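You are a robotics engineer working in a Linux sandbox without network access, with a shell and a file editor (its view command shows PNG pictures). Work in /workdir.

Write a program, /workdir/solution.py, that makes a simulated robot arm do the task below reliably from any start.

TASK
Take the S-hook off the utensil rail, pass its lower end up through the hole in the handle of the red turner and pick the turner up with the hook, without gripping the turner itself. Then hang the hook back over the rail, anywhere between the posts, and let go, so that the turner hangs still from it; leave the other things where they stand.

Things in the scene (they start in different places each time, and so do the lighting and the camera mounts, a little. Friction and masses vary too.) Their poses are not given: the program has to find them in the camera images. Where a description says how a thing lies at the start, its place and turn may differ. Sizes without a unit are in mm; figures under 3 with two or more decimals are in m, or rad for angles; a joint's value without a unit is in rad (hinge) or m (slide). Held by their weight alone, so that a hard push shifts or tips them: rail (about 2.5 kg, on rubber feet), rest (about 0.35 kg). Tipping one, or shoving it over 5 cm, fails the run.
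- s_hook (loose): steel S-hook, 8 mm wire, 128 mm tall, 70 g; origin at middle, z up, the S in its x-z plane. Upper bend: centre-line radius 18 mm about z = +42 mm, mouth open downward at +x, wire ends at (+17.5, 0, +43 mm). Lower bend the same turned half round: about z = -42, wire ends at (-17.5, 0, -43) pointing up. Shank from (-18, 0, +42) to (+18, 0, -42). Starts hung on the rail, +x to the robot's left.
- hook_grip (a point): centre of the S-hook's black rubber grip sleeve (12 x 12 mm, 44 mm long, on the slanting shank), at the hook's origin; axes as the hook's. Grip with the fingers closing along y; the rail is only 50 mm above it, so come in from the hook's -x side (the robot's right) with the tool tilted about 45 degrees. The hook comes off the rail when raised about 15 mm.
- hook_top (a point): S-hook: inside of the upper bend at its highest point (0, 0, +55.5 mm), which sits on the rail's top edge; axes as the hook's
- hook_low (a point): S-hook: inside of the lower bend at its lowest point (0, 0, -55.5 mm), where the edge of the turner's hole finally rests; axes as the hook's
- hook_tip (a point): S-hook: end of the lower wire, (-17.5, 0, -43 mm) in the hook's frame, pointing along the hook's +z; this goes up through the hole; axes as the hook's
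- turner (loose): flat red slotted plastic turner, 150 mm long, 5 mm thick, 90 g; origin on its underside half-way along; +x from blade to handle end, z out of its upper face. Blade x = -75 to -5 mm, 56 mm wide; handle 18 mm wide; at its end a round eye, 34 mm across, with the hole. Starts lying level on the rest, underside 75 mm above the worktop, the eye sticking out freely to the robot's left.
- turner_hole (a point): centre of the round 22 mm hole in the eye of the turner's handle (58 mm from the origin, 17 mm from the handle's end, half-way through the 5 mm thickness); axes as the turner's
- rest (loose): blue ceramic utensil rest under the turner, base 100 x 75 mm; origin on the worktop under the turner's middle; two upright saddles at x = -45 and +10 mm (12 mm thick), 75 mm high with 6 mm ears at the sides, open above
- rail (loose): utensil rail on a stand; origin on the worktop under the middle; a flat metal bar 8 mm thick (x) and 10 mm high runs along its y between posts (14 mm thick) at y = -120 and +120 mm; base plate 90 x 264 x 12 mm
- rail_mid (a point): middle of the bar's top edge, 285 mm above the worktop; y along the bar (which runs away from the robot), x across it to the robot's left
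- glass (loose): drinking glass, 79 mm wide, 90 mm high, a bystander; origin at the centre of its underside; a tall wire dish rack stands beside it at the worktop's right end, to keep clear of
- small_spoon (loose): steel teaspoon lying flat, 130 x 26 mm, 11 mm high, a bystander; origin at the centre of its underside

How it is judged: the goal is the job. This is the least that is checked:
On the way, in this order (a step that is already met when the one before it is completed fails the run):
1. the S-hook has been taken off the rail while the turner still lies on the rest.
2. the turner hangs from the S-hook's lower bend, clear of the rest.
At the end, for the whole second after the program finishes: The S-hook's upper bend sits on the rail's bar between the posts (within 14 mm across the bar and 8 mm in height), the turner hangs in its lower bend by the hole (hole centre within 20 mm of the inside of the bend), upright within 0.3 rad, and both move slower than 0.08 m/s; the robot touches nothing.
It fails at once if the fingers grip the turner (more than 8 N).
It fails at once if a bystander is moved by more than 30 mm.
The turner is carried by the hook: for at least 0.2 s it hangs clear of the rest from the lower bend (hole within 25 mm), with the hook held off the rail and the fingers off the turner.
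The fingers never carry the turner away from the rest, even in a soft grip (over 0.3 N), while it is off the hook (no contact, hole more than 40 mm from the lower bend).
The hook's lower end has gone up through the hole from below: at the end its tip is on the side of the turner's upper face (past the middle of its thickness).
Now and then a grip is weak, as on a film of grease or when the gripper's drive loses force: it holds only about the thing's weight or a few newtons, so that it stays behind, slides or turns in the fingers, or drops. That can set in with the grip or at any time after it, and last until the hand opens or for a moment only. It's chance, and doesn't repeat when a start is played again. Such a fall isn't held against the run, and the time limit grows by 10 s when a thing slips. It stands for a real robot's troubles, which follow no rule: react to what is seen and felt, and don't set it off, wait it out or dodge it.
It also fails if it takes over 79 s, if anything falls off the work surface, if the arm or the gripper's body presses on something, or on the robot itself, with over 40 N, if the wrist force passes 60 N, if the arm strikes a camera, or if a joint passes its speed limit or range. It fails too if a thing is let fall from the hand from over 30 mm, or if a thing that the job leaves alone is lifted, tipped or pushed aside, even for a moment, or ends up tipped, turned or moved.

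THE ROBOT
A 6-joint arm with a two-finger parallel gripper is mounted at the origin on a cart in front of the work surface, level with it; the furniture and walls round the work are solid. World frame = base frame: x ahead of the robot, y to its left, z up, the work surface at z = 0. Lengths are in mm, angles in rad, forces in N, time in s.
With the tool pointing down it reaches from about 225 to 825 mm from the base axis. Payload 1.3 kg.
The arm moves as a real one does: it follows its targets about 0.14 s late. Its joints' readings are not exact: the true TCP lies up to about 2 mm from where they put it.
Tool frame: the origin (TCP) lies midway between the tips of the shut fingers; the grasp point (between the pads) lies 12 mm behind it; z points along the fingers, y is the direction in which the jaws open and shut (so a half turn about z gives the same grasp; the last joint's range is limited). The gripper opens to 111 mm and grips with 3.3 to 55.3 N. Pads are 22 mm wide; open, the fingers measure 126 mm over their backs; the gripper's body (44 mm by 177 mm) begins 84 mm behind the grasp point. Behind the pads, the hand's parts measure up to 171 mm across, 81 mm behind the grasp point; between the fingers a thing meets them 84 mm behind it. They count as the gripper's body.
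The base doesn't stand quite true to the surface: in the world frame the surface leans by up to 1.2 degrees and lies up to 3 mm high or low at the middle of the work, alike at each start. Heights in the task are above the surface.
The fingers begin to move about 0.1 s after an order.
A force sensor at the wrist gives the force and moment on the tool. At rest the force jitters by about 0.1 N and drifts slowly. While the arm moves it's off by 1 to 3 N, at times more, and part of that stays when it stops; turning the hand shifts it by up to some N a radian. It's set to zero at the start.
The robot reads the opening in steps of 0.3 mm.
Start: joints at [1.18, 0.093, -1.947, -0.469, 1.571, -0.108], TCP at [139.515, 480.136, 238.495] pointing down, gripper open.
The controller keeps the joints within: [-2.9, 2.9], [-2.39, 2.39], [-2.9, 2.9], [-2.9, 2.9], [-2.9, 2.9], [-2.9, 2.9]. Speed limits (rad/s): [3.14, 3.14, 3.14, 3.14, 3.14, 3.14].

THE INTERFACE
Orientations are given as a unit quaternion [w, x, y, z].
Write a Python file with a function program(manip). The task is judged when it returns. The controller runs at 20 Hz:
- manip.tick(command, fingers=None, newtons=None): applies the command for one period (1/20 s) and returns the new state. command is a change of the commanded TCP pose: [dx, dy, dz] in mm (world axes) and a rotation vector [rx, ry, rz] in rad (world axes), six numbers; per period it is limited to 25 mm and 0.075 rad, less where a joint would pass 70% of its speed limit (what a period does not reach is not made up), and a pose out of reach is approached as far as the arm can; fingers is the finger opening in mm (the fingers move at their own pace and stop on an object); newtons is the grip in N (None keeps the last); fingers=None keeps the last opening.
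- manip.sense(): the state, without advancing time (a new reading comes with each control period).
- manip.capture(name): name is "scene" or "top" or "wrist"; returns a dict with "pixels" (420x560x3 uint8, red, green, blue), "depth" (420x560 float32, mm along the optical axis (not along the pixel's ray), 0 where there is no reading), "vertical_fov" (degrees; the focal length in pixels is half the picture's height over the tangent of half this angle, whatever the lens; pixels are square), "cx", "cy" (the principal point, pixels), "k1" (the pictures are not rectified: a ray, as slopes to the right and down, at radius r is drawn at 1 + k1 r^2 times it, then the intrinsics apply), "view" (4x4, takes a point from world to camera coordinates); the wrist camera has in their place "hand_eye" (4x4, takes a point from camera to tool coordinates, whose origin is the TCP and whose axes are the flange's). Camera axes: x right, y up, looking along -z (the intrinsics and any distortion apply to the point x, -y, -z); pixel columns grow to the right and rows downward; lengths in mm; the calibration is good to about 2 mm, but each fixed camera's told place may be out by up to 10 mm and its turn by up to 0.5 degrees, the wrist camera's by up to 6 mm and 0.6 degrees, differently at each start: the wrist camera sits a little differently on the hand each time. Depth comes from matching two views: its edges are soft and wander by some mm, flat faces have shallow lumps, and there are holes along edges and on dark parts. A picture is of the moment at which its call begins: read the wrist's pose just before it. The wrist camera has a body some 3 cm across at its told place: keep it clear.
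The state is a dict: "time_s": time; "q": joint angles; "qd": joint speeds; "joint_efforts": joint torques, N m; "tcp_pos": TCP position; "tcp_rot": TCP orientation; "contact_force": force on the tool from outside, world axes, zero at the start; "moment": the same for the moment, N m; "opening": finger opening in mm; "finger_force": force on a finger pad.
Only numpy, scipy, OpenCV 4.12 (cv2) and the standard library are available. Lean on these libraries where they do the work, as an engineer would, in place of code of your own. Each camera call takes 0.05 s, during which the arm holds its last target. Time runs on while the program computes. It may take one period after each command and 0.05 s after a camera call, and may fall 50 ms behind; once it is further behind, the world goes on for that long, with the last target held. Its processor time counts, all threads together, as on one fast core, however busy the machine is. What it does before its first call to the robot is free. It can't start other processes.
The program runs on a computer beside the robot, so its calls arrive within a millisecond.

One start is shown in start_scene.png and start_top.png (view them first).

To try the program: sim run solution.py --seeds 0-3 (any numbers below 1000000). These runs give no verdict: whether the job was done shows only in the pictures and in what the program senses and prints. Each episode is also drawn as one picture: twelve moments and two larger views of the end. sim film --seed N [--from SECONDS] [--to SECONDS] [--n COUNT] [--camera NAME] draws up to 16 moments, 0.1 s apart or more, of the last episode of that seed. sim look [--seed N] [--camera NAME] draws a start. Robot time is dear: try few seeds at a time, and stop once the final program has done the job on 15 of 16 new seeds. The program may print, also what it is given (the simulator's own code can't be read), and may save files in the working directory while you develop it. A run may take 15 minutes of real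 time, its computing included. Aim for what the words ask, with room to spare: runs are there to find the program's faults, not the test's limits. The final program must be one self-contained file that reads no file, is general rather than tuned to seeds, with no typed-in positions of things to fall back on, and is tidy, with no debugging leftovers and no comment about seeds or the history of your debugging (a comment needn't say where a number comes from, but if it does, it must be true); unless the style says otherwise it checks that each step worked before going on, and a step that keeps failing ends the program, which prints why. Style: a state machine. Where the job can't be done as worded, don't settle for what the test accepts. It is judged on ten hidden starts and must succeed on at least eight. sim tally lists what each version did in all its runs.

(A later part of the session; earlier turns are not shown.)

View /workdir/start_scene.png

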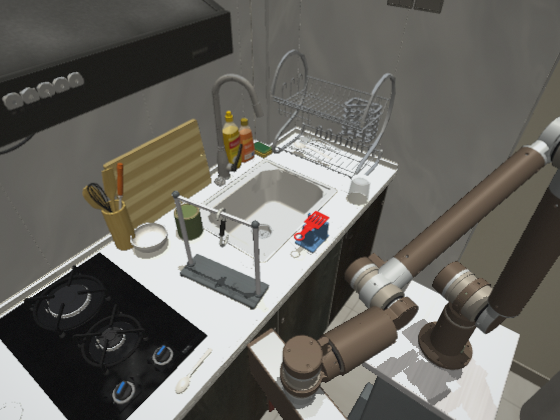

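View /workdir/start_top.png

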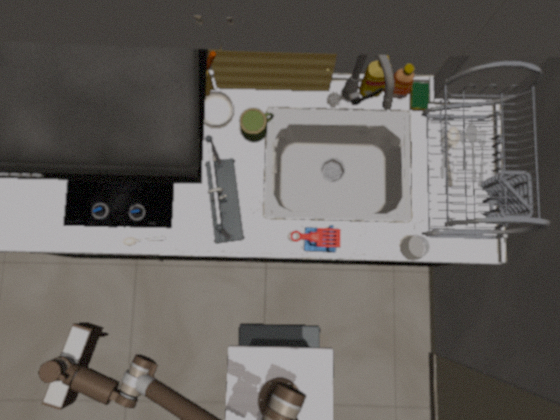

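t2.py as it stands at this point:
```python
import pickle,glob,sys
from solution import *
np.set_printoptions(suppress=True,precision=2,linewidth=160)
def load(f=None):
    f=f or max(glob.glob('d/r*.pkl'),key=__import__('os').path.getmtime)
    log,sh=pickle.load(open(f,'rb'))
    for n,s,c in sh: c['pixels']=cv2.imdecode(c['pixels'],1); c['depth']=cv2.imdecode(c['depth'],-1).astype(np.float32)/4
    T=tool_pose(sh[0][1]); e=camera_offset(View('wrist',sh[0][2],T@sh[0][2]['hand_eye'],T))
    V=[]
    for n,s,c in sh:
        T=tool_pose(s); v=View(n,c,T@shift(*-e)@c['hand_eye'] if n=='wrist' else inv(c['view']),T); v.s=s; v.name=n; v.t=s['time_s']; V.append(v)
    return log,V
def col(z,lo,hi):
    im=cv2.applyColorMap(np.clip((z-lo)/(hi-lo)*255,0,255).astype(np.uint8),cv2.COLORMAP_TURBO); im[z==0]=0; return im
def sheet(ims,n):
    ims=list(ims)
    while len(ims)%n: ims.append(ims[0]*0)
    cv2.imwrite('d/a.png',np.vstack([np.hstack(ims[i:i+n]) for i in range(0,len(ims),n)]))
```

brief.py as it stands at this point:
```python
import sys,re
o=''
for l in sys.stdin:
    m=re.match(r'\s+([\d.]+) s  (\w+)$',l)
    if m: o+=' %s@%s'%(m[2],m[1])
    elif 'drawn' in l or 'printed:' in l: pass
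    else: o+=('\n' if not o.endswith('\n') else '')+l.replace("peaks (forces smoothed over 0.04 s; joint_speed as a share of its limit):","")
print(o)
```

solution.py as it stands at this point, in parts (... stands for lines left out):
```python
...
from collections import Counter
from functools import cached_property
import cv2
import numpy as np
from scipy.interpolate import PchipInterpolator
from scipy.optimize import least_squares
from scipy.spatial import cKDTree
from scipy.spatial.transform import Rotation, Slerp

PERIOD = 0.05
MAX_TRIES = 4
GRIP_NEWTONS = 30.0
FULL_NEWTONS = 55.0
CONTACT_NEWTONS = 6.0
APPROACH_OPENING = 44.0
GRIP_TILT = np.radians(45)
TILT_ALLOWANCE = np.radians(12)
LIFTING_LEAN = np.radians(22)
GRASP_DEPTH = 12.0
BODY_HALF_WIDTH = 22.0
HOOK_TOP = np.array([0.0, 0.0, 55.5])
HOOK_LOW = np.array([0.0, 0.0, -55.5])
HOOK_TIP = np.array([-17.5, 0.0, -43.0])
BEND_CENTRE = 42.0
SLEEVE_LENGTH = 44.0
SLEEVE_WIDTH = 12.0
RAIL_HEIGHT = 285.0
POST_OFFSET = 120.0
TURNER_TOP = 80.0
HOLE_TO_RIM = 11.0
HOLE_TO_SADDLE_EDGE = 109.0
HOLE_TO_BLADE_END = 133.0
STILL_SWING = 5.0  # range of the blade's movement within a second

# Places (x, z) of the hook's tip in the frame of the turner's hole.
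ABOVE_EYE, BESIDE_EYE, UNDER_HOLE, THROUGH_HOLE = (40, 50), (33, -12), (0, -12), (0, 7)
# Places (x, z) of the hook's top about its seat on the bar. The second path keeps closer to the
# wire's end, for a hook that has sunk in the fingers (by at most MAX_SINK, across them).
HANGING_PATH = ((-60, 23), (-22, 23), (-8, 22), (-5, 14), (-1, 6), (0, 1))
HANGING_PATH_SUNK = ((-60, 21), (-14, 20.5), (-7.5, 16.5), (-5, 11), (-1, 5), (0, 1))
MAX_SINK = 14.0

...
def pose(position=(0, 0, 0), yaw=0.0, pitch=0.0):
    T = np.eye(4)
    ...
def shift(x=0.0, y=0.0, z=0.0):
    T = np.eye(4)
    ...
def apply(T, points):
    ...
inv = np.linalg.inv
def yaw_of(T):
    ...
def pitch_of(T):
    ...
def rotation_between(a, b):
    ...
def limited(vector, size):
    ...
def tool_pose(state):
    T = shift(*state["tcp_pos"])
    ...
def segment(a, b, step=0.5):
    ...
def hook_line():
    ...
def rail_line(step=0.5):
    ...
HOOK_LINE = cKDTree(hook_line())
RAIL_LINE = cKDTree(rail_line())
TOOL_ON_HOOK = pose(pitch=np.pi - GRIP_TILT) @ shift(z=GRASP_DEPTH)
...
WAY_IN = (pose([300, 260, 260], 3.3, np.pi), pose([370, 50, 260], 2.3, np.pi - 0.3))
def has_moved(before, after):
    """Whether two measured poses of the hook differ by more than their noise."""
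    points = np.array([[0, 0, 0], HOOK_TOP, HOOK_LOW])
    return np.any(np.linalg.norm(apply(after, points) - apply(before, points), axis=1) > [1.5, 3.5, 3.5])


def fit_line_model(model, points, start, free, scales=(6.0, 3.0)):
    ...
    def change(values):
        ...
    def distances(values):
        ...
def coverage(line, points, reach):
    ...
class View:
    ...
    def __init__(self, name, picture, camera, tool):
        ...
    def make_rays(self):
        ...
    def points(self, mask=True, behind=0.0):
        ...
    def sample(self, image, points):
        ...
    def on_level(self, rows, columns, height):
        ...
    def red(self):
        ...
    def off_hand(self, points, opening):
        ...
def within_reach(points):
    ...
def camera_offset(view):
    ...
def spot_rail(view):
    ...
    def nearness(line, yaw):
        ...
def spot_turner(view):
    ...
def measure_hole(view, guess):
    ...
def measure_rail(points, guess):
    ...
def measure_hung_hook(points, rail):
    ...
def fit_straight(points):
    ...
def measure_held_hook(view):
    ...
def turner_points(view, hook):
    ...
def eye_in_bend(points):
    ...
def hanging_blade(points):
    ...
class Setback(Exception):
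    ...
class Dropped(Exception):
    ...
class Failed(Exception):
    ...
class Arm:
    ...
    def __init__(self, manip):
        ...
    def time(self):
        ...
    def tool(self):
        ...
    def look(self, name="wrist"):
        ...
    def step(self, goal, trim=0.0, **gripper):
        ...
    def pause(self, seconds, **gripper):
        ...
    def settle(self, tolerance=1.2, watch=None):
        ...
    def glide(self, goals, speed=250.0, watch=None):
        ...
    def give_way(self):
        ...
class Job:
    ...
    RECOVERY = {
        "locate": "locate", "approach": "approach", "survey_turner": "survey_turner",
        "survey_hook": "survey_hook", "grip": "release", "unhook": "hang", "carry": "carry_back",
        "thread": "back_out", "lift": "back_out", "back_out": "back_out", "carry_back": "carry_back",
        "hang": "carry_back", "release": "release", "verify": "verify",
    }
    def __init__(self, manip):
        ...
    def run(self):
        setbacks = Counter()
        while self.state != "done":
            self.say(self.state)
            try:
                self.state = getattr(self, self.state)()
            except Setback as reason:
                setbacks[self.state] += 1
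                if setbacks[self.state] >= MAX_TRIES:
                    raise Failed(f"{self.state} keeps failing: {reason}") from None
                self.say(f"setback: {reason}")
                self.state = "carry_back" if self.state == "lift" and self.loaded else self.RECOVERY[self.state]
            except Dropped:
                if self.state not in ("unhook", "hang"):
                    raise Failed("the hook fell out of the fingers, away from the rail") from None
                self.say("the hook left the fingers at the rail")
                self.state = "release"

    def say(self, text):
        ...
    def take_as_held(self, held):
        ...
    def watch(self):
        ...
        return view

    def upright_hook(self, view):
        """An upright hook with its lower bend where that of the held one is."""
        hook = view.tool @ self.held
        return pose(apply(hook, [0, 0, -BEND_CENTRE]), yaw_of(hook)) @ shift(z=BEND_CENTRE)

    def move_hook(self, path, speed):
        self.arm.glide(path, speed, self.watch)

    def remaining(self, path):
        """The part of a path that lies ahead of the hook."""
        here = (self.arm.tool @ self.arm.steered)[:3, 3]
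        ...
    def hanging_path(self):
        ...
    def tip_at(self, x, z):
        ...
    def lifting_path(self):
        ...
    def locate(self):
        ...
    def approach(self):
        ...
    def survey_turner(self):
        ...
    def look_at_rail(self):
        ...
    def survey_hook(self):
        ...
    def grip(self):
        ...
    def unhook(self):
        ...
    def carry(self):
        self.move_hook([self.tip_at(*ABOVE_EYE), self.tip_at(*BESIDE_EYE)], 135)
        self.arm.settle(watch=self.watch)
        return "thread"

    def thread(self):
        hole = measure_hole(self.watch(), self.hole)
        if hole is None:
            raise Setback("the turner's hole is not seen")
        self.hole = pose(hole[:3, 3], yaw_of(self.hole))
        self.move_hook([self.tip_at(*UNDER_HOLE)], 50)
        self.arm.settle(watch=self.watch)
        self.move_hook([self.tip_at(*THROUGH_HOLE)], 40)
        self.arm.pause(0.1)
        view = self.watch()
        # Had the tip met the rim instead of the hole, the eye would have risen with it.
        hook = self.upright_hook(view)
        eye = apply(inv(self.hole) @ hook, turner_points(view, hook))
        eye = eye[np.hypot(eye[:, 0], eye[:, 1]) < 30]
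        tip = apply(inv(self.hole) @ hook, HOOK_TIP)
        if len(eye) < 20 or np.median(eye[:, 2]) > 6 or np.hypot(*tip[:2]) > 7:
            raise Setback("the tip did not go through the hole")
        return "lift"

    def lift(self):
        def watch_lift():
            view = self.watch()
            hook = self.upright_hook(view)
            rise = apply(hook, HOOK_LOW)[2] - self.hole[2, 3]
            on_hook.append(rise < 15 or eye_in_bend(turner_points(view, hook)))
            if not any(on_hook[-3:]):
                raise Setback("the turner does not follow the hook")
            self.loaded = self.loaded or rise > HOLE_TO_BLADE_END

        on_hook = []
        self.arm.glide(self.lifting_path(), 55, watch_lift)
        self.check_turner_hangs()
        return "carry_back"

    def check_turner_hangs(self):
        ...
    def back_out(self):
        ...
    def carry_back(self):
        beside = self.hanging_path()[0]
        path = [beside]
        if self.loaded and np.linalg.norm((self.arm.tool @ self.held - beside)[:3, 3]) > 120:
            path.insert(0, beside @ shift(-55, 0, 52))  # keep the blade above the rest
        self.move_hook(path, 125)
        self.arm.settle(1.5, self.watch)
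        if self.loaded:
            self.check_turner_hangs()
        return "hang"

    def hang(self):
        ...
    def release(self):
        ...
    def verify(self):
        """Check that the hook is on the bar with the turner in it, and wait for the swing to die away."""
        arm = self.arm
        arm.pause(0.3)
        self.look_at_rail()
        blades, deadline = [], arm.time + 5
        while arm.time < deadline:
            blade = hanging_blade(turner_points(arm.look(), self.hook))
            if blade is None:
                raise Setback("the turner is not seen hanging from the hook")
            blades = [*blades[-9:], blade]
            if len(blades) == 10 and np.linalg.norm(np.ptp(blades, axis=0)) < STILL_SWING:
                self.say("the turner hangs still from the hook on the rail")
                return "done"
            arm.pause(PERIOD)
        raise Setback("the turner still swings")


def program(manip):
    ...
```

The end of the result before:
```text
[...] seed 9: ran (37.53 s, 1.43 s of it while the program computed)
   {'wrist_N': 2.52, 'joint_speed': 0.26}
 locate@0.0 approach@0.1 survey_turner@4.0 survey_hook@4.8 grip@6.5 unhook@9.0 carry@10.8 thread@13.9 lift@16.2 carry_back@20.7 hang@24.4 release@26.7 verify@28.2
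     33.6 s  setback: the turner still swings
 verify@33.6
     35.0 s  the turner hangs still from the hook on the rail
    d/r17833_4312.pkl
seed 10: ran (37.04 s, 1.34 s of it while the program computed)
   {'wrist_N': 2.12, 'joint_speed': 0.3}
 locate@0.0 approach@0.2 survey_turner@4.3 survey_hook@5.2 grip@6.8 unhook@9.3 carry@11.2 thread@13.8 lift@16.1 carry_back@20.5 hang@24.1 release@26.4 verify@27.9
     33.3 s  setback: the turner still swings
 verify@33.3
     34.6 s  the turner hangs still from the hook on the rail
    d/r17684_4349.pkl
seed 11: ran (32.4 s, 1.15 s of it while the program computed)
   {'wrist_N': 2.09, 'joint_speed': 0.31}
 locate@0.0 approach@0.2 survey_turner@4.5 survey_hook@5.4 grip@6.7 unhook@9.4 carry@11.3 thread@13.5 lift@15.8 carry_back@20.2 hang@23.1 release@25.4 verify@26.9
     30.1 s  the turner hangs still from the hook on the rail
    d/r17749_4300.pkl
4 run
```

```bash
cd /workdir; cat > t8.py <<'E'
from t2 import *
for f in sorted(glob.glob('d/r*.pkl')):
    log,V=load(f); W=[v for v in V if v.name=='wrist' and v.s['opening']<13]
    t0=[v.t for v in W][-1]; print(f)
    B=[]
    for v in V:
        if v.t>t0-10:
            k=v.tool@inv(TOOL_ON_HOOK) if v.t<t0+.2 else k
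            k=pose(apply(k,[0,0,-42]),yaw_of(k))@shift(z=42)
            p=turner_points(v,k); p=p[np.linalg.norm(p-HOOK_LOW,axis=1)>85]
            if len(p)>50: B.append([v.t-t0,*p.mean(0)])
    B=np.array(B)
    for i in (1,2): print(' '.join('%.0f'%np.ptp(B[(B[:,0]>=a)&(B[:,0]<a+1),i]) if ((B[:,0]>=a)&(B[:,0]<a+1)).any() else '-' for a in range(-9,9)))
E
python3 t8.py; sim film --seed 8 --from 17.5 --to 23.5 --n 12 --camera scene
```

View /workdir/pics/part_8_0.png

```text
d/r17684_4349.pkl
17 50 16 5 7 8 4 3 7 0 0 4 3 2 2 2 1 1
1 2 1 4 6 4 4 5 11 0 0 10 9 8 7 6 4 4
d/r17749_4300.pkl
10 18 58 5 8 3 4 2 5 0 0 2 2 1 - - - -
0 1 2 2 5 4 5 5 6 0 0 6 5 4 - - - -
d/r17810_4410.pkl
61 3 8 9 8 4 3 3 6 0 0 2 - - - - - -
2 2 5 5 5 5 3 3 3 0 0 2 - - - - - -
d/r17833_4312.pkl
20 60 2 8 8 6 5 2 4 0 0 3 3 3 2 1 1 1
1 2 1 9 8 8 9 10 9 0 0 8 7 7 6 5 3 2
picture: /workdir/pics/part_1_8.png
```

```text
The path /workdir/pics/part_8_0.png does not exist. Please provide a valid path.
```

View /workdir/pics/part_1_8.png

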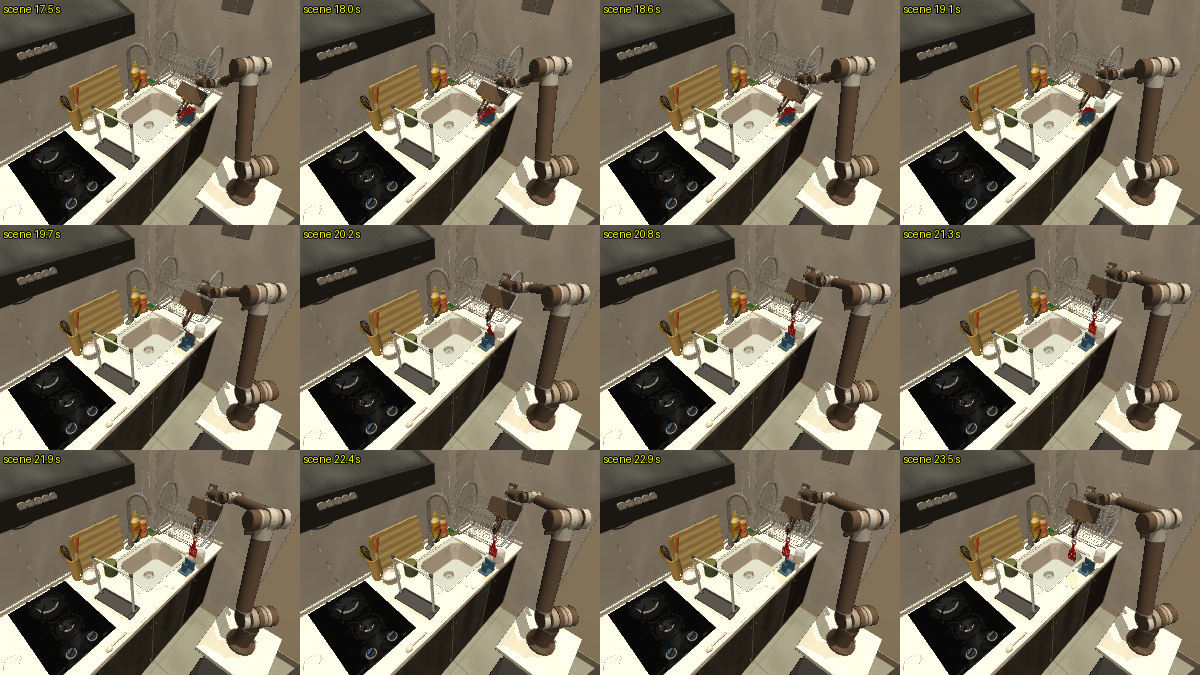

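```bash
cd /workdir; python3 - <<'E'
s=open('solution.py').read()
s=s.replace("blades, deadline = [], arm.time + 5","blades, deadline = [], max(arm.time + 2, min(arm.time + 25, TIME_LIMIT - 3))")
s=s.replace('''raise Setback("the turner still swings")''','''raise Failed("the turner still swings")''')
s=s.replace("MAX_TRIES = 4","TIME_LIMIT = 79.0\nMAX_TRIES = 4")
open('solution.py','w').write(s)
E
cat > inj.py <<'E'
exec(open('rec.py').read())
J=S['Job']; init=J.__init__; G={}
def ini(s,m): init(s,m); G['job']=s
J.__init__=ini
class Rec(Rec):
    def __init__(s,m):
        super().__init__(m); s.f=list(FAULTS); s.st=None; s.on=None; s.n=0
    def fix(s,st):
        return dict(st,finger_force=1.0) if s.on and s.on[2]=='force' else st
    def sense(s): return s.fix(s.m.sense())
    def tick(s,c,fingers=None,newtons=None):
        j=G['job']; t=s.m.sense()['time_s']
        if j.state!=s.st: s.st=j.state; s.t0=t
        if fingers is not None and fingers>20: s.on=None
        if not s.on and s.f and s.f[0][0]==j.state and t-s.t0>=s.f[0][1]:
            s.on=s.f.pop(0); s.n=0; print('INJECT',s.on,round(t,2))
        if s.on and s.on[2]=='loose':
            if s.n<s.on[4]: fingers=s.on[3]
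            else: fingers=0; s.on=None
            s.n+=1
        return s.fix(super().tick(c,fingers,newtons))
tk=J.take_as_held
def tk2(s,h):
    tk(s,h); d=S['TOOL_ON_HOOK']@h; print('   held',round(s.arm.time,2),d[:3,3],round(np.degrees(S['pitch_of'](d)),1))
J.take_as_held=tk2
E
mk(){ printf "FAULTS=$2\nexec(open('inj.py').read())\n" > i$1.py; }
mk a "[('unhook',0.0,'loose',13,100),('lift',1.6,'force')]"
mk b "[('lift',2.7,'force'),('carry',1.0,'force')]"
mk c "[('carry_back',1.0,'loose',12.3,1)]"
rm d/r*.pkl; (sim run ia.py --seeds 12 | python3 brief.py >a.txt; sim run ib.py --seeds 13 | python3 brief.py > b.txt; sim run ic.py --seeds 14 | python3 brief.py > c.txt); cat a.txt b.txt c.txt
```

```text

seed 12: stopped at 60.80 s: the program stopped with an error, or used up its computing time (60.8 s, 0.05 s of it while the program computed)
   {'wrist_N': 3.53, 'joint_speed': 0.28}
    Traceback (most recent call last):
      File "<string>", line 22, in program
    OSError: [Errno 27] File too large
 locate@0.0 approach@0.1 survey_turner@4.5 survey_hook@5.2 grip@7.0
       held 9.4 [-0.71  0.    1.16] -0.5
 unhook@9.4
    INJECT ('unhook', 0.0, 'loose', 13, 100) 9.45
      9.7 s  the fingers have lost force
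      9.7 s  setback: weak grip, going back to the rail to grip again
 hang@9.7
       held 10.05 [-1.47  0.    3.16] -0.1
 release@10.3 survey_hook@11.8 grip@12.4
       held 14.8 [-0.32  0.    0.57] -0.1
 unhook@14.8 carry@16.6 thread@19.4 lift@21.8
    INJECT ('lift', 1.6, 'force') 23.5
     23.6 s  the fingers have lost force
     23.6 s  setback: weak grip, going back to the rail to grip again
 back_out@23.6
       held 23.8 [-1.22  0.   -0.65] 2.0
 carry_back@28.1 hang@30.6 release@32.9 survey_hook@34.4 grip@35.0
       held 37.35 [0.3  0.   0.33] -1.4
 unhook@37.4 carry@39.2 thread@42.0 lift@44.3 carry_back@48.8 hang@52.6 release@54.9 verify@56.4
     60.8 s  the turner hangs still from the hook on the rail
    d/r18139_4333.pkl
1 run


seed 13: stopped at 69.97 s: the program stopped with an error, or used up its computing time (69.97 s, 0.17 s of it while the program computed)
   {'wrist_N': 3.72, 'joint_speed': 0.31}
    Traceback (most recent call last):
      File "<string>", line 22, in program
    OSError: [Errno 27] File too large
 locate@0.0 approach@0.2 survey_turner@4.2 survey_hook@5.0 grip@6.5
       held 9.12 [-0.02  0.    1.57] 1.7
 unhook@9.1 carry@11.0 thread@13.6 lift@15.9
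    INJECT ('lift', 2.7, 'force') 18.62
     18.7 s  the fingers have lost force
     18.8 s  setback: weak grip, going back to the rail to grip again
 back_out@18.8 carry_back@24.5 hang@26.8 release@29.1 survey_hook@30.6 grip@31.3
       held 33.62 [1.49 0.   0.85] -0.2
 unhook@33.6 carry@35.5
    INJECT ('carry', 1.0, 'force') 36.52
     36.6 s  the fingers have lost force
     36.7 s  setback: weak grip, going back to the rail to grip again
 carry_back@36.7 hang@38.4 release@40.7 survey_hook@42.2 grip@42.8
       held 45.17 [1.71 0.   1.4 ] -0.0
 unhook@45.2 carry@47.0 thread@49.6 lift@51.9 carry_back@56.4 hang@59.6 release@61.9 verify@63.4
     70.0 s  the turner hangs still from the hook on the rail
    d/r18449_4248.pkl
1 run


seed 14: ran (40.68 s, 1.43 s of it while the program computed)
   {'wrist_N': 3.54, 'joint_speed': 0.28}
 locate@0.0 approach@0.2 survey_turner@4.2 survey_hook@5.0 grip@7.0
       held 9.56 [3.1 0.  1.9] 0.9
 unhook@9.6 carry@11.4 thread@14.6 lift@16.9 carry_back@21.4
    INJECT ('carry_back', 1.0, 'loose', 12.3, 1) 22.41
     22.6 s  the fingers have lost force
       held 22.76 [  9.5    0.   -21.82] -0.7
 hang@25.6 release@27.8 verify@29.3
     38.1 s  the turner hangs still from the hook on the rail
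    d/r18613_4610.pkl
1 run
```

```bash
cd /workdir; python3 - <<'E'
s=open('solution.py').read()
def rep(a,b):
    global s
    assert s.count(a)==1,a
    s=s.replace(a,b)
rep("(40, 50), (33, -12)","(33, 50), (30, -12)")
rep("[1.5, 3.5, 3.5]","[2.0, 4.0, 4.0]")
rep('''        beside = self.hanging_path()[0]
        path = [beside]
        if self.loaded and np.linalg.norm((self.arm.tool @ self.held - beside)[:3, 3]) > 120:
            path.insert(0, beside @ shift(-55, 0, 52))  # keep the blade above the rest
        self.move_hook(path, 125)
''','''        """Bring the hook to the start of the hanging path."""
        beside = self.hanging_path()[0]
        if self.distance_from_seat() < 75:
            self.move_hook(self.remaining(self.hanging_path()[::-1]), 50)
        elif self.loaded:
            self.move_hook([beside @ shift(-55, 0, 52), beside], 125)  # with the blade above the rest
        else:
            self.move_hook([beside], 125)
''')
rep('''    def move_hook(self''','''    def distance_from_seat(self):
        return np.linalg.norm(apply(self.arm.tool @ self.arm.steered, HOOK_TOP) - self.seat[:3, 3])

    def move_hook(self''')
rep('''        self.arm.settle(watch=self.watch)
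        return "release"''','''        self.arm.settle(watch=self.watch)
        if self.distance_from_seat() > 6:
            raise Setback("the hook did not reach the bar")
        return "release"''')
rep('''self.state = "carry_back" if self.state == "lift" and self.loaded else self.RECOVERY[self.state]''','''if not (self.state == "lift" and self.loaded):
                    self.state = self.RECOVERY[self.state]''')
rep("self.arm.glide(self.lifting_path(), 55, watch_lift)","self.arm.glide(self.remaining([self.tip_at(*THROUGH_HOLE), *self.lifting_path()]), 55, watch_lift)")
open('solution.py','w').write(s)
E
rm d/r*.pkl; sim tally; cat solution.py
```

```text
version 1, p0.py: 4 runs, on seeds 0-3; peak wrist force 0 N, highest fall 0 mm, largest shift of a thing to be left alone 0 mm
version 2, p1.py: 1 runs, on seeds 0; peak wrist force 2 N, highest fall 0 mm, largest shift of a thing to be left alone 0 mm
version 3, rec.py: 1 runs, on seeds 0; peak wrist force 3 N, highest fall 0 mm, largest shift of a thing to be left alone 0 mm
version 4, rec.py: 2 runs, on seeds 0; peak wrist force 3 N, highest fall 1 mm, largest shift of a thing to be left alone 0 mm
version 5, rec.py: 10 runs, on seeds 1-10; peak wrist force 4 N, highest fall 1 mm, largest shift of a thing to be left alone 0 mm
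version 6, rec.py: 4 runs, on seeds 8-11; peak wrist force 2 N, highest fall 0 mm, largest shift of a thing to be left alone 0 mm
version 7, ia.py: 1 runs, on seeds 12; peak wrist force 4 N, highest fall 0 mm, largest shift of a thing to be left alone 0 mm
version 8, ib.py: 1 runs, on seeds 13; peak wrist force 4 N, highest fall 0 mm, largest shift of a thing to be left alone 0 mm
version 9, ic.py: 1 runs, on seeds 14; peak wrist force 4 N, highest fall 12 mm, largest shift of a thing to be left alone 0 mm
The program as it stands hasn't run.
"""Take the S-hook off the rail, pick the turner up with it and hang both back on the rail.

Poses are 4x4 matrices, lengths are in mm. The hook is gripped from its -x side with the wrist
camera underneath the hand, so that the camera sees the hook's tip and the turner's eye together.
"""
from collections import Counter
from functools import cached_property

import cv2
import numpy as np
from scipy.interpolate import PchipInterpolator
from scipy.optimize import least_squares
from scipy.spatial import cKDTree
from scipy.spatial.transform import Rotation, Slerp

PERIOD = 0.05
TIME_LIMIT = 79.0
MAX_TRIES = 4
GRIP_NEWTONS = 30.0
FULL_NEWTONS = 55.0
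CONTACT_NEWTONS = 6.0
APPROACH_OPENING = 44.0
GRIP_TILT = np.radians(45)
TILT_ALLOWANCE = np.radians(12)
LIFTING_LEAN = np.radians(22)
GRASP_DEPTH = 12.0
BODY_HALF_WIDTH = 22.0

HOOK_TOP = np.array([0.0, 0.0, 55.5])
HOOK_LOW = np.array([0.0, 0.0, -55.5])
HOOK_TIP = np.array([-17.5, 0.0, -43.0])
BEND_CENTRE = 42.0
SLEEVE_LENGTH = 44.0
SLEEVE_WIDTH = 12.0
RAIL_HEIGHT = 285.0
POST_OFFSET = 120.0
TURNER_TOP = 80.0
HOLE_TO_RIM = 11.0
HOLE_TO_SADDLE_EDGE = 109.0
HOLE_TO_BLADE_END = 133.0
STILL_SWING = 5.0  # range of the blade's movement within a second

# Places (x, z) of the hook's tip in the frame of the turner's hole.
ABOVE_EYE, BESIDE_EYE, UNDER_HOLE, THROUGH_HOLE = (33, 50), (30, -12), (0, -12), (0, 7)
# Places (x, z) of the hook's top about its seat on the bar. The second path keeps closer to the
# wire's end, for a hook that has sunk in the fingers (by at most MAX_SINK, across them).
HANGING_PATH = ((-60, 23), (-22, 23), (-8, 22), (-5, 14), (-1, 6), (0, 1))
HANGING_PATH_SUNK = ((-60, 21), (-14, 20.5), (-7.5, 16.5), (-5, 11), (-1, 5), (0, 1))
MAX_SINK = 14.0


# ---------------------------------------------------------------- geometry

def pose(position=(0, 0, 0), yaw=0.0, pitch=0.0):
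    T = np.eye(4)
    T[:3, :3] = Rotation.from_euler("ZY", [yaw, pitch]).as_matrix()
    T[:3, 3] = position
    return T


def shift(x=0.0, y=0.0, z=0.0):
    T = np.eye(4)
    T[:3, 3] = x, y, z
    return T


def apply(T, points):
    return np.asarray(points) @ T[:3, :3].T + T[:3, 3]


inv = np.linalg.inv


def yaw_of(T):
    """Heading of a frame's x axis, taken from its level y axis."""
    return np.arctan2(-T[0, 1], T[1, 1])


def pitch_of(T):
    """Angle of a frame that is turned about y only."""
    return np.arctan2(T[0, 2], T[0, 0])


def rotation_between(a, b):
    return Rotation.from_matrix(b[:3, :3] @ a[:3, :3].T).as_rotvec()


def limited(vector, size):
    return vector * min(1.0, size / max(np.linalg.norm(vector), 1e-9))


def tool_pose(state):
    T = shift(*state["tcp_pos"])
    T[:3, :3] = Rotation.from_quat(state["tcp_rot"], scalar_first=True).as_matrix()
    return T


def segment(a, b, step=0.5):
    return np.linspace(a, b, int(np.linalg.norm(np.subtract(b, a)) / step) + 1)


def hook_line():
    angle = np.linspace(0, np.pi, 110)
    bend = np.column_stack([-18 * np.cos(angle), 0 * angle, 42 + 18 * np.sin(angle)])
    shank = segment([-18, 0, 42], [18, 0, -42])
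    # The sleeve's face stands proud of the wire on the side from which it is seen.
    shank[np.linalg.norm(shank, axis=1) < 22] += [-2.3, 0, -1.0]
    return np.vstack([bend, shank, -bend])


def rail_line(step=0.5):
    """Centre lines of the bar and of the posts' upper parts, about the middle of the bar's top."""
    parts = [segment([0, -POST_OFFSET, -5], [0, POST_OFFSET, -5], step)]
    parts += [segment([0, y, -5], [0, y, -170], step) for y in (-POST_OFFSET, POST_OFFSET)]
    return np.vstack(parts)


HOOK_LINE = cKDTree(hook_line())
RAIL_LINE = cKDTree(rail_line())
TOOL_ON_HOOK = pose(pitch=np.pi - GRIP_TILT) @ shift(z=GRASP_DEPTH)
# Tool poses on the way from the start to the worktop, in front of its edge.
WAY_IN = (pose([300, 260, 260], 3.3, np.pi), pose([370, 50, 260], 2.3, np.pi - 0.3))


def has_moved(before, after):
    """Whether two measured poses of the hook differ by more than their noise."""
    points = np.array([[0, 0, 0], HOOK_TOP, HOOK_LOW])
    return np.any(np.linalg.norm(apply(after, points) - apply(before, points), axis=1) > [2.0, 4.0, 4.0])


def fit_line_model(model, points, start, free, scales=(6.0, 3.0)):
    """Refine the pose of a centre-line model. `free` picks from x, y, z, rx, ry, rz of its frame."""
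    local = apply(inv(start), points[::len(points) // 400 + 1])

    def change(values):
        twist = np.zeros(6)
        twist[list(free)] = values
        T = shift(*twist[:3])
        T[:3, :3] = Rotation.from_rotvec(twist[3:] / 50).as_matrix()
        return T

    def distances(values):
        T = change(values)
        return model.query((local - T[:3, 3]) @ T[:3, :3])[0]

    values = np.zeros(len(free))
    for scale in scales:
        values = least_squares(lambda v: distances(v - 10), values + 10, loss="cauchy", f_scale=scale,
                               diff_step=0.02, xtol=1e-3, ftol=1e-3, max_nfev=15).x - 10
    return start @ change(values)


def coverage(line, points, reach):
    """Share of a model's line that has measured points next to it."""
    if len(points) == 0:
        return 0.0
    return float(np.mean(cKDTree(points).query(line)[0] < reach))


# ---------------------------------------------------------------- perception

class View:
    """One picture, with a ray for each pixel and the camera's pose."""
    ray_tables = {}

    def __init__(self, name, picture, camera, tool):
        self.pixels, self.depth = picture["pixels"], picture["depth"]
        self.camera, self.tool = camera, tool
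        key = (name, picture["vertical_fov"], picture["cx"], picture["cy"], picture["k1"])
        focal = len(self.depth) / 2 / np.tan(np.radians(picture["vertical_fov"]) / 2)
        self.matrix = np.array([[focal, 0, picture["cx"]], [0, focal, picture["cy"]], [0, 0, 1]])
        self.distortion = np.array([picture["k1"], 0, 0, 0])
        if key not in self.ray_tables:
            self.ray_tables[key] = self.make_rays()
        self.rays = self.ray_tables[key]

    def make_rays(self):
        rows, columns = self.depth.shape
        grid = np.dstack(np.meshgrid(np.arange(columns), np.arange(rows))).astype(np.float32)
        slopes = cv2.undistortPoints(grid.reshape(-1, 1, 2), self.matrix, self.distortion)
        slopes = slopes.reshape(rows, columns, 2)
        return np.dstack([slopes[..., 0], -slopes[..., 1], -np.ones((rows, columns), np.float32)])

    def points(self, mask=True, behind=0.0):
        """World points of the masked pixels, `behind` mm past the surface along each ray."""
        mask = mask & (self.depth > 0)
        rays = self.rays[mask]
        return apply(self.camera, rays * (self.depth[mask] + behind / np.linalg.norm(rays, axis=1))[:, None])

    def sample(self, image, points):
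        """The image's values where the world points are drawn."""
        ahead = apply(inv(self.camera), points) * [1, -1, -1]
        drawn = cv2.projectPoints(ahead, np.zeros(3), np.zeros(3), self.matrix, self.distortion)[0]
        return cv2.remap(image, drawn.astype(np.float32), None, cv2.INTER_LINEAR).ravel()

    def on_level(self, rows, columns, height):
        """Where the pixels' rays meet a level plane."""
        rays = self.rays[rows, columns] @ self.camera[:3, :3].T
        origin = self.camera[:3, 3]
        return origin + rays * ((height - origin[2]) / np.minimum(rays[:, 2], -1e-3))[:, None]

    @cached_property
    def red(self):
        """Mask of the red pixels, from colour differences, which glare leaves unchanged."""
        red, green, blue = cv2.split(cv2.GaussianBlur(self.pixels, (3, 3), 0).astype(np.int16))
        lead = red - np.maximum(green, blue)
        return ((lead > 17) & (2 * abs(green - blue) < lead)).astype(np.uint8)

    def off_hand(self, points, opening):
        """The points that are not on the fingers or the gripper's body."""
        x, y, z = apply(inv(self.tool), points).T
        finger = (abs(x) < 17) & (z < 8) & (abs(y) > opening / 2 - 5) & (abs(y) < opening / 2 + 18)
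        return points[~finger & (z > -75)]


def within_reach(points):
    return (points[:, 0] > 380) & (np.hypot(points[:, 0], points[:, 1]) < 830)


def camera_offset(view):
    """How far the wrist camera misplaces the open hand, in tool axes."""
    x, y, z = apply(inv(view.tool), view.points(view.depth < 190)).T
    side = x[(z < -114) & (abs(y) < 40)]
    pads = y[(z > -45) & (z < -10) & (x > -9) & (x < 3)]
    if min(len(side), np.sum(pads > 0), np.sum(pads < 0)) < 30:
        return np.zeros(3)
    middle = (np.median(pads[pads > 0]) + np.median(pads[pads < 0])) / 2
    return np.array([np.median(side) - BODY_HALF_WIDTH, middle, 0.0])


def spot_rail(view):
    """Rough pose of the rail: the place where bar and posts are seen with free space round them."""
    points = view.points(behind=4.5)
    points = points[within_reach(points) & (points[:, 2] > 100) & (points[:, 2] < RAIL_HEIGHT + 70)]
    level = points[abs(points[:, 2] - (RAIL_HEIGHT - 10)) < 25]
    if len(level) < 20:
        return None
    tree = cKDTree(points)
    centres = np.unique(np.round(level[:, :2] / 12), axis=0) * 12
    centres = np.column_stack([centres, np.full(len(centres), RAIL_HEIGHT - 5)])
    solid = rail_line(25)
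    empty = np.vstack([segment([x, -120, z], [x, 120, z], 60) for x, z in ((0, 45), (45, 0), (-45, 0))])

    def nearness(line, yaw):
        gaps = tree.query(centres[:, None] + apply(pose(yaw=yaw), line), distance_upper_bound=25)[0]
        return np.clip(1 - gaps / 25, 0, 1).mean(axis=1)

    yaws = np.pi / 2 + np.radians(np.arange(-36, 37, 6))
    scores = np.array([nearness(solid, yaw) - nearness(empty, yaw) for yaw in yaws])
    turn, place = np.unravel_index(scores.argmax(), scores.shape)
    return pose(centres[place], yaws[turn]) if scores.max() > 0.25 else None


def spot_turner(view):
    """Rough pose of the turner's hole, from the largest red patch at the height of the rest."""
    count, labels, stats, _ = cv2.connectedComponentsWithStats(view.red)
    for label in 1 + np.argsort(-stats[1:count, cv2.CC_STAT_AREA])[:8]:
        patch = labels == label
        points = view.points(patch)
        if len(points) < 40 or within_reach(points).mean() < 0.8:
            continue
        if abs(np.median(points[:, 2]) - TURNER_TOP) > 40:
            continue
        flat = view.on_level(*np.nonzero(patch), TURNER_TOP)
        centre = flat.mean(axis=0)
        axis = np.linalg.svd(flat - centre, full_matrices=False)[2][0]
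        axis *= np.sign(axis[1])
        blade_end = centre + axis * np.percentile((flat - centre) @ axis, 1)
        return pose(blade_end + axis * HOLE_TO_BLADE_END, np.arctan2(axis[1], axis[0]))
    return None


def measure_hole(view, guess):
    """Pose of the hole of the turner lying level, from a wrist picture; None if it is not there."""
    red = view.red
    face = view.points(cv2.erode(red, np.ones((3, 3), np.uint8)) > 0)
    face = face[(np.linalg.norm(face - guess[:3, 3], axis=1) < 75) & (abs(face[:, 2] - guess[2, 3]) < 15)]
    if len(face) < 100:
        return None
    height = np.median(face[:, 2]) - 2.5
    contours, tree = cv2.findContours(red, cv2.RETR_CCOMP, cv2.CHAIN_APPROX_NONE)
    for contour, links in zip(contours, tree[0]):
        if links[3] < 0 or len(contour) < 25:
            continue
        outline = view.on_level(contour[:, 0, 1], contour[:, 0, 0], height)
        centre, axes, _ = cv2.fitEllipse(outline[:, :2].astype(np.float32))
        centre = np.array([*centre, height])
        if min(axes) < 11 or not 19 < max(axes) < 28 or np.linalg.norm(centre - guess[:3, 3]) > 50:
            continue
        flat = view.on_level(*np.nonzero(red), height) - centre
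        radius = np.linalg.norm(flat, axis=1)
        handle = flat[(radius > 25) & (radius < 55) & (flat @ guess[:3, 0] < 0)]
        if len(handle) > 50:
            x, y, _ = -handle.mean(axis=0)
            return pose(centre, np.arctan2(y, x))
    return None


def measure_rail(points, guess):
    """Pose of the middle of the bar's top edge; None if bar and posts are not seen."""
    points = points[RAIL_LINE.query(apply(inv(guess), points), distance_upper_bound=40)[0] < 40]
    if len(points) < 200:
        return None
    rail = fit_line_model(RAIL_LINE, points, guess, (0, 1, 2, 3, 5), scales=(15.0, 6.0, 3.0))
    return rail if coverage(apply(rail, rail_line(5)), points, 6) > 0.5 else None


def measure_hung_hook(points, rail):
    """Pose of the hook hanging from the bar; None if it is not there."""
    local = apply(inv(rail), points)
    x, y, z = local.T
    below = (abs(x) < 35) & (abs(y) < POST_OFFSET - 16) & (z < -18) & (z > -125)
    if below.sum() < 60:
        return None
    along = np.median(y[below])
    points = points[(abs(x) < 40) & (abs(y - along) < 14) & (z < 15) & (z > -130)
                    & ((z < -16) | (abs(x) > 10))]
    if len(points) < 60:
        return None
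    guess = pose(apply(rail, [0, along, 0]) - HOOK_TOP, yaw_of(rail))
    hook = fit_line_model(HOOK_LINE, points, guess, (0, 1, 2, 4))
    x, _, z = apply(inv(rail) @ hook, HOOK_TOP)
    if abs(x) > 10 or abs(z) > 8 or coverage(apply(hook, HOOK_LINE.data[::6]), points, 5) < 0.4:
        return None
    # The bar fixes all but the place along it, and is seen more exactly than the thin wire.
    along = apply(inv(rail), hook[:3, 3])[1]
    return pose(apply(rail, [0, along, 0]) - HOOK_TOP, yaw_of(rail))


def fit_straight(points):
    """A point in the middle of the straight run of points in the tool's x-z plane, and its direction."""
    for reach in (15.0, 4.0, 2.0):
        if len(points) < 60:
            return None
        dx, dz, x, z = cv2.fitLine(points[:, ::2].astype(np.float32), cv2.DIST_HUBER, 0, 0.01, 0.01).ravel()
        origin, direction = np.array([x, 0, z]), np.array([dx, 0, dz]) * np.sign(dx + dz)
< truncated lines 347-480 >
...atch` takes a picture before each command."""
        poses = [self.target @ self.steered, *goals]
        interval = 2 * PERIOD if watch else PERIOD
        turn_rate = 0.04 / interval
        spans = [max(np.linalg.norm(b[:3, 3] - a[:3, 3]) / speed,
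                     np.linalg.norm(rotation_between(a, b)) / turn_rate, 1e-3) for a, b in zip(poses, poses[1:])]
        knots = np.r_[0, np.cumsum(spans)]
        positions = PchipInterpolator(knots, [T[:3, 3] for T in poses])
        rotations = Slerp(knots, Rotation.from_matrix([T[:3, :3] for T in poses]))
        phases = np.linspace(0, np.pi, int((knots[-1] + 0.25) / interval) + 2)[1:]
        for knot in knots[-1] * (1 - np.cos(phases)) / 2:
            if watch:
                watch()
            goal = shift(*positions(knot))
            goal[:3, :3] = rotations(knot).as_matrix()
            self.step(goal @ inv(self.steered))
            if self.pressed_periods >= 3:
                self.give_way()
                raise Setback("the hand met an obstacle")

    def give_way(self):
        """Yield a little to an unexpected force."""
        push = self.state["contact_force"] - self.usual_force
        self.step(shift(*limited(push, 3.0)) @ self.tool)
        self.pause(0.3)
        self.usual_force, self.pressed_periods = np.array(self.state["contact_force"]), 0


# ---------------------------------------------------------------- the job

class Job:
    """The state machine: each state is a method that returns the name of the next one."""

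    RECOVERY = {
        "locate": "locate", "approach": "approach", "survey_turner": "survey_turner",
        "survey_hook": "survey_hook", "grip": "release", "unhook": "hang", "carry": "carry_back",
        "thread": "back_out", "lift": "back_out", "back_out": "back_out", "carry_back": "carry_back",
        "hang": "carry_back", "release": "release", "verify": "verify",
    }

    def __init__(self, manip):
        self.arm = Arm(manip)
        self.state = "locate"
        self.rail = self.hole = self.hook = None  # world poses, as last measured
        self.seat = None  # where the hook's top lay on the bar
        self.held = None  # the hook in the tool frame
        self.slipped = False  # the present grip has shown itself weak
        self.loaded = False  # the turner has left the rest
        self.unseen = 0

    def run(self):
        setbacks = Counter()
        while self.state != "done":
            self.say(self.state)
            try:
                self.state = getattr(self, self.state)()
            except Setback as reason:
                setbacks[self.state] += 1
                if setbacks[self.state] >= MAX_TRIES:
                    raise Failed(f"{self.state} keeps failing: {reason}") from None
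                self.say(f"setback: {reason}")
                if not (self.state == "lift" and self.loaded):
                    self.state = self.RECOVERY[self.state]
            except Dropped:
                if self.state not in ("unhook", "hang"):
                    raise Failed("the hook fell out of the fingers, away from the rail") from None
                self.say("the hook left the fingers at the rail")
                self.state = "release"

    def say(self, text):
        print(f"{self.arm.time:5.1f} s  {text}")

    # ---- the hook in the hand

    def take_as_held(self, held):
        """Steer by this pose of the hook, making up for a turn in the fingers only as far as the hand has room."""
        self.held = held
        turned = pitch_of(TOOL_ON_HOOK @ held)
        excess = turned - np.clip(turned, -TILT_ALLOWANCE, TILT_ALLOWANCE)
        self.arm.steered = held @ shift(z=BEND_CENTRE) @ pose(pitch=-excess) @ shift(z=-BEND_CENTRE)

    def watch(self):
        """Look at the hook in the hand. A weak grip is tightened and, on the way out, turns the job back."""
        arm = self.arm
        view = arm.look()
        held = measure_held_hook(view) if arm.state["opening"] > 5 else None
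        self.unseen = self.unseen + 1 if held is None else 0
        if arm.state["opening"] <= 5 or self.unseen >= 5:
            raise Dropped
        moved = held is not None and has_moved(self.held, held)
        if moved:
            self.take_as_held(held)
        if not self.slipped and (moved or arm.state["finger_force"] < GRIP_NEWTONS / 2):
            self.slipped = True
            self.say("the hook slips" if moved else "the fingers have lost force")
            arm.step(arm.target if self.loaded else arm.tool, newtons=FULL_NEWTONS)
        if self.slipped and not self.loaded and self.state in ("unhook", "carry", "thread", "lift"):
            raise Setback("weak grip, going back to the rail to grip again")
        return view

    def upright_hook(self, view):
        """An upright hook with its lower bend where that of the held one is."""
        hook = view.tool @ self.held
        return pose(apply(hook, [0, 0, -BEND_CENTRE]), yaw_of(hook)) @ shift(z=BEND_CENTRE)

    def distance_from_seat(self):
        return np.linalg.norm(apply(self.arm.tool @ self.arm.steered, HOOK_TOP) - self.seat[:3, 3])

    def move_hook(self, path, speed):
        self.arm.glide(path, speed, self.watch)

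    def remaining(self, path):
        """The part of a path that lies ahead of the hook."""
        here = (self.arm.tool @ self.arm.steered)[:3, 3]
        corners = np.array([T[:3, 3] for T in path])
        line = np.linspace(corners[:-1], corners[1:], 20, axis=1)
        return path[1 + np.linalg.norm(line - here, axis=2).min(axis=1).argmin():]

    # ---- paths of the hook

    def hanging_path(self):
        """From beside the bar to the seat, so that the bar passes between the wire's end and the fingers."""
        sunk = np.clip((self.held[0, 3] - 2) / 8, 0, 1)
        path = (1 - sunk) * np.array(HANGING_PATH) + sunk * np.array(HANGING_PATH_SUNK)
        return [self.seat @ shift(x, 0, z) @ shift(*-HOOK_TOP) for x, z in path]

    def tip_at(self, x, z):
        """The upright hook with its tip at this place in the frame of the turner's hole."""
        return self.hole @ shift(x, 0, z) @ shift(*-HOOK_TIP)

    def lifting_path(self):
        """Swing the turner upright about the saddle under its blade, then draw it up off the rest.

        The hook leans over on the way, which brings the hand upright and away from the dish rack.
        """
        pivot = self.hole @ shift(x=-HOLE_TO_SADDLE_EDGE)
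        radius = HOLE_TO_SADDLE_EDGE + HOLE_TO_RIM
        path = [(radius * np.cos(angle) + 4, radius * np.sin(angle)) for angle in np.radians([6, 20, 35, 50, 65])]
        path += [(22, 127), (3, 142), (-2, 175)]
        leans = LIFTING_LEAN * np.array([0, 0.1, 0.3, 0.55, 0.8, 0.95, 1, 1])
        return [pivot @ shift(x, 0, z - HOOK_LOW[2] - BEND_CENTRE) @ pose(pitch=lean) @ shift(z=BEND_CENTRE)
                for (x, z), lean in zip(path, leans)]

    # ---- states

    def locate(self):
        arm = self.arm
        arm.camera_error = np.zeros(3)
        arm.camera_error = camera_offset(arm.look())
        scene = arm.look("scene")
        self.rail, self.hole = spot_rail(scene), spot_turner(arm.look("top"))
        if self.hole is None:
            self.hole = spot_turner(scene)
        if self.rail is None or self.hole is None:
            raise Setback(f"the {'rail' if self.rail is None else 'turner'} is not seen")
        return "approach"

    def approach(self):
        """Swing in front of the worktop, clear of rail and hood, turning the camera to the hand's underside."""
        self.arm.glide([*WAY_IN, self.hole @ shift(z=130) @ TOOL_ON_HOOK], 280)
        return "survey_turner"

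    def survey_turner(self):
        self.arm.settle(2.0)
        hole = measure_hole(self.arm.look(), self.hole)
        if hole is None:
            self.arm.glide([self.arm.target @ shift(x=-15, z=-10)])
            raise Setback("the turner's hole is not seen")
        self.hole = hole
        return "survey_hook"

    def look_at_rail(self):
        """Measure the rail and the hook hanging from it."""
        view = self.arm.look()
        plain = cv2.dilate(view.red, np.ones((5, 5), np.uint8)) == 0
        points = view.off_hand(view.points(plain & (view.depth < 480), behind=4.0), self.arm.state["opening"])
        rail = measure_rail(points, self.rail)
        if rail is None:
            raise Setback("the rail is not seen")
        self.rail, self.hook = rail, measure_hung_hook(points, rail)
        if self.hook is None:
            raise Setback("the hook is not seen on the rail")

    def survey_hook(self):
        arm = self.arm
        over = self.rail if self.hook is None else self.hook @ shift(*HOOK_TOP)
        arm.glide([pose(over[:3, 3], yaw_of(self.rail)) @ shift(-75, 0, 15) @ TOOL_ON_HOOK])
        arm.settle(2.0)
        self.look_at_rail()
        return "grip"

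    def grip(self):
        arm = self.arm
        grasp = self.hook @ TOOL_ON_HOOK
        arm.step(arm.target, fingers=APPROACH_OPENING)
        arm.glide([grasp @ shift(z=-45)], 200)
        arm.glide([grasp], 90)
        arm.settle()
        arm.pause(0.55, fingers=0, newtons=GRIP_NEWTONS)
        if abs(arm.state["opening"] - SLEEVE_WIDTH) > 2.5:
            raise Setback("the fingers did not close on the sleeve")
        looks = [measure_held_hook(arm.look()) for _ in range(3)]
        if any(held is None for held in looks):
            raise Setback("the sleeve is not seen between the fingers")
        mean = np.mean(looks, axis=0)
        held = pose(mean[:3, 3], pitch=pitch_of(mean))
        error = TOOL_ON_HOOK @ held
        if np.linalg.norm(error[:3, 3]) > 8 or abs(pitch_of(error)) > TILT_ALLOWANCE:
            raise Setback("the hook sits badly in the fingers")
        self.take_as_held(held)
        self.slipped, self.unseen = False, 0
        self.seat = pose(apply(arm.tool @ held, HOOK_TOP), yaw_of(self.rail))
        return "unhook"

    def unhook(self):
        self.move_hook(self.hanging_path()[-2::-1], 50)
        self.watch()
        return "carry"

    def carry(self):
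        self.move_hook([self.tip_at(*ABOVE_EYE), self.tip_at(*BESIDE_EYE)], 135)
        self.arm.settle(watch=self.watch)
        return "thread"

    def thread(self):
        hole = measure_hole(self.watch(), self.hole)
        if hole is None:
            raise Setback("the turner's hole is not seen")
        self.hole = pose(hole[:3, 3], yaw_of(self.hole))
        self.move_hook([self.tip_at(*UNDER_HOLE)], 50)
        self.arm.settle(watch=self.watch)
        self.move_hook([self.tip_at(*THROUGH_HOLE)], 40)
        self.arm.pause(0.1)
        view = self.watch()
        # Had the tip met the rim instead of the hole, the eye would have risen with it.
        hook = self.upright_hook(view)
        eye = apply(inv(self.hole) @ hook, turner_points(view, hook))
        eye = eye[np.hypot(eye[:, 0], eye[:, 1]) < 30]
        tip = apply(inv(self.hole) @ hook, HOOK_TIP)
        if len(eye) < 20 or np.median(eye[:, 2]) > 6 or np.hypot(*tip[:2]) > 7:
            raise Setback("the tip did not go through the hole")
        return "lift"

    def lift(self):
        def watch_lift():
            view = self.watch()
            hook = self.upright_hook(view)
            rise = apply(hook, HOOK_LOW)[2] - self.hole[2, 3]
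            on_hook.append(rise < 15 or eye_in_bend(turner_points(view, hook)))
            if not any(on_hook[-3:]):
                raise Setback("the turner does not follow the hook")
            self.loaded = self.loaded or rise > HOLE_TO_BLADE_END

        on_hook = []
        self.arm.glide(self.remaining([self.tip_at(*THROUGH_HOLE), *self.lifting_path()]), 55, watch_lift)
        self.check_turner_hangs()
        return "carry_back"

    def check_turner_hangs(self):
        for _ in range(6):
            view = self.watch()
            if hanging_blade(turner_points(view, self.upright_hook(view))) is not None:
                return
        raise Failed("the turner does not hang from the hook")

    def back_out(self):
        """Lay the turner back on the rest and take the hook out of its eye."""
        way_in = [self.tip_at(*place) for place in (BESIDE_EYE, UNDER_HOLE, THROUGH_HOLE)] + self.lifting_path()
        way_out = self.remaining([*way_in[::-1], self.tip_at(*ABOVE_EYE)])
        if len(way_out) > 2:
            self.move_hook(way_out[:-2], 55)
            self.arm.settle(watch=self.watch)
        self.move_hook(way_out[-2:], 70)
        self.arm.settle(2.0, self.watch)
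        hole = measure_hole(self.watch(), self.hole)
        if hole is None:
            raise Setback("the turner is not seen lying on the rest")
        self.hole = hole
        return "carry_back" if self.slipped else "carry"

    def carry_back(self):
        """Bring the hook to the start of the hanging path."""
        beside = self.hanging_path()[0]
        if self.distance_from_seat() < 75:
            self.move_hook(self.remaining(self.hanging_path()[::-1]), 50)
        elif self.loaded:
            self.move_hook([beside @ shift(-55, 0, 52), beside], 125)  # with the blade above the rest
        else:
            self.move_hook([beside], 125)
        self.arm.settle(1.5, self.watch)
        if self.loaded:
            self.check_turner_hangs()
        return "hang"

    def hang(self):
        if self.held[0, 3] > MAX_SINK:
            raise Failed("the hook has slid so far that the fingers block its mouth")
        self.move_hook(self.remaining(self.hanging_path()), 45)
        self.arm.settle(watch=self.watch)
        if self.distance_from_seat() > 6:
            raise Setback("the hook did not reach the bar")
        return "release"

    def release(self):
        arm = self.arm
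        arm.steered = np.eye(4)
        arm.pause(0.5, fingers=APPROACH_OPENING)
        if arm.state["opening"] < 25:
            raise Setback("the fingers did not open")
        arm.glide([arm.target @ shift(z=-85)], 120)
        return "verify" if self.loaded else "survey_hook"

    def verify(self):
        """Check that the hook is on the bar with the turner in it, and wait for the swing to die away."""
        arm = self.arm
        arm.pause(0.3)
        self.look_at_rail()
        blades, deadline = [], max(arm.time + 2, min(arm.time + 25, TIME_LIMIT - 3))
        while arm.time < deadline:
            blade = hanging_blade(turner_points(arm.look(), self.hook))
            if blade is None:
                raise Setback("the turner is not seen hanging from the hook")
            blades = [*blades[-9:], blade]
            if len(blades) == 10 and np.linalg.norm(np.ptp(blades, axis=0)) < STILL_SWING:
                self.say("the turner hangs still from the hook on the rail")
                return "done"
            arm.pause(PERIOD)
        raise Failed("the turner still swings")


def program(manip):
    job = Job(manip)
    try:
        job.run()
    except Failed as reason:
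        job.say(f"stopped: {reason}")
```

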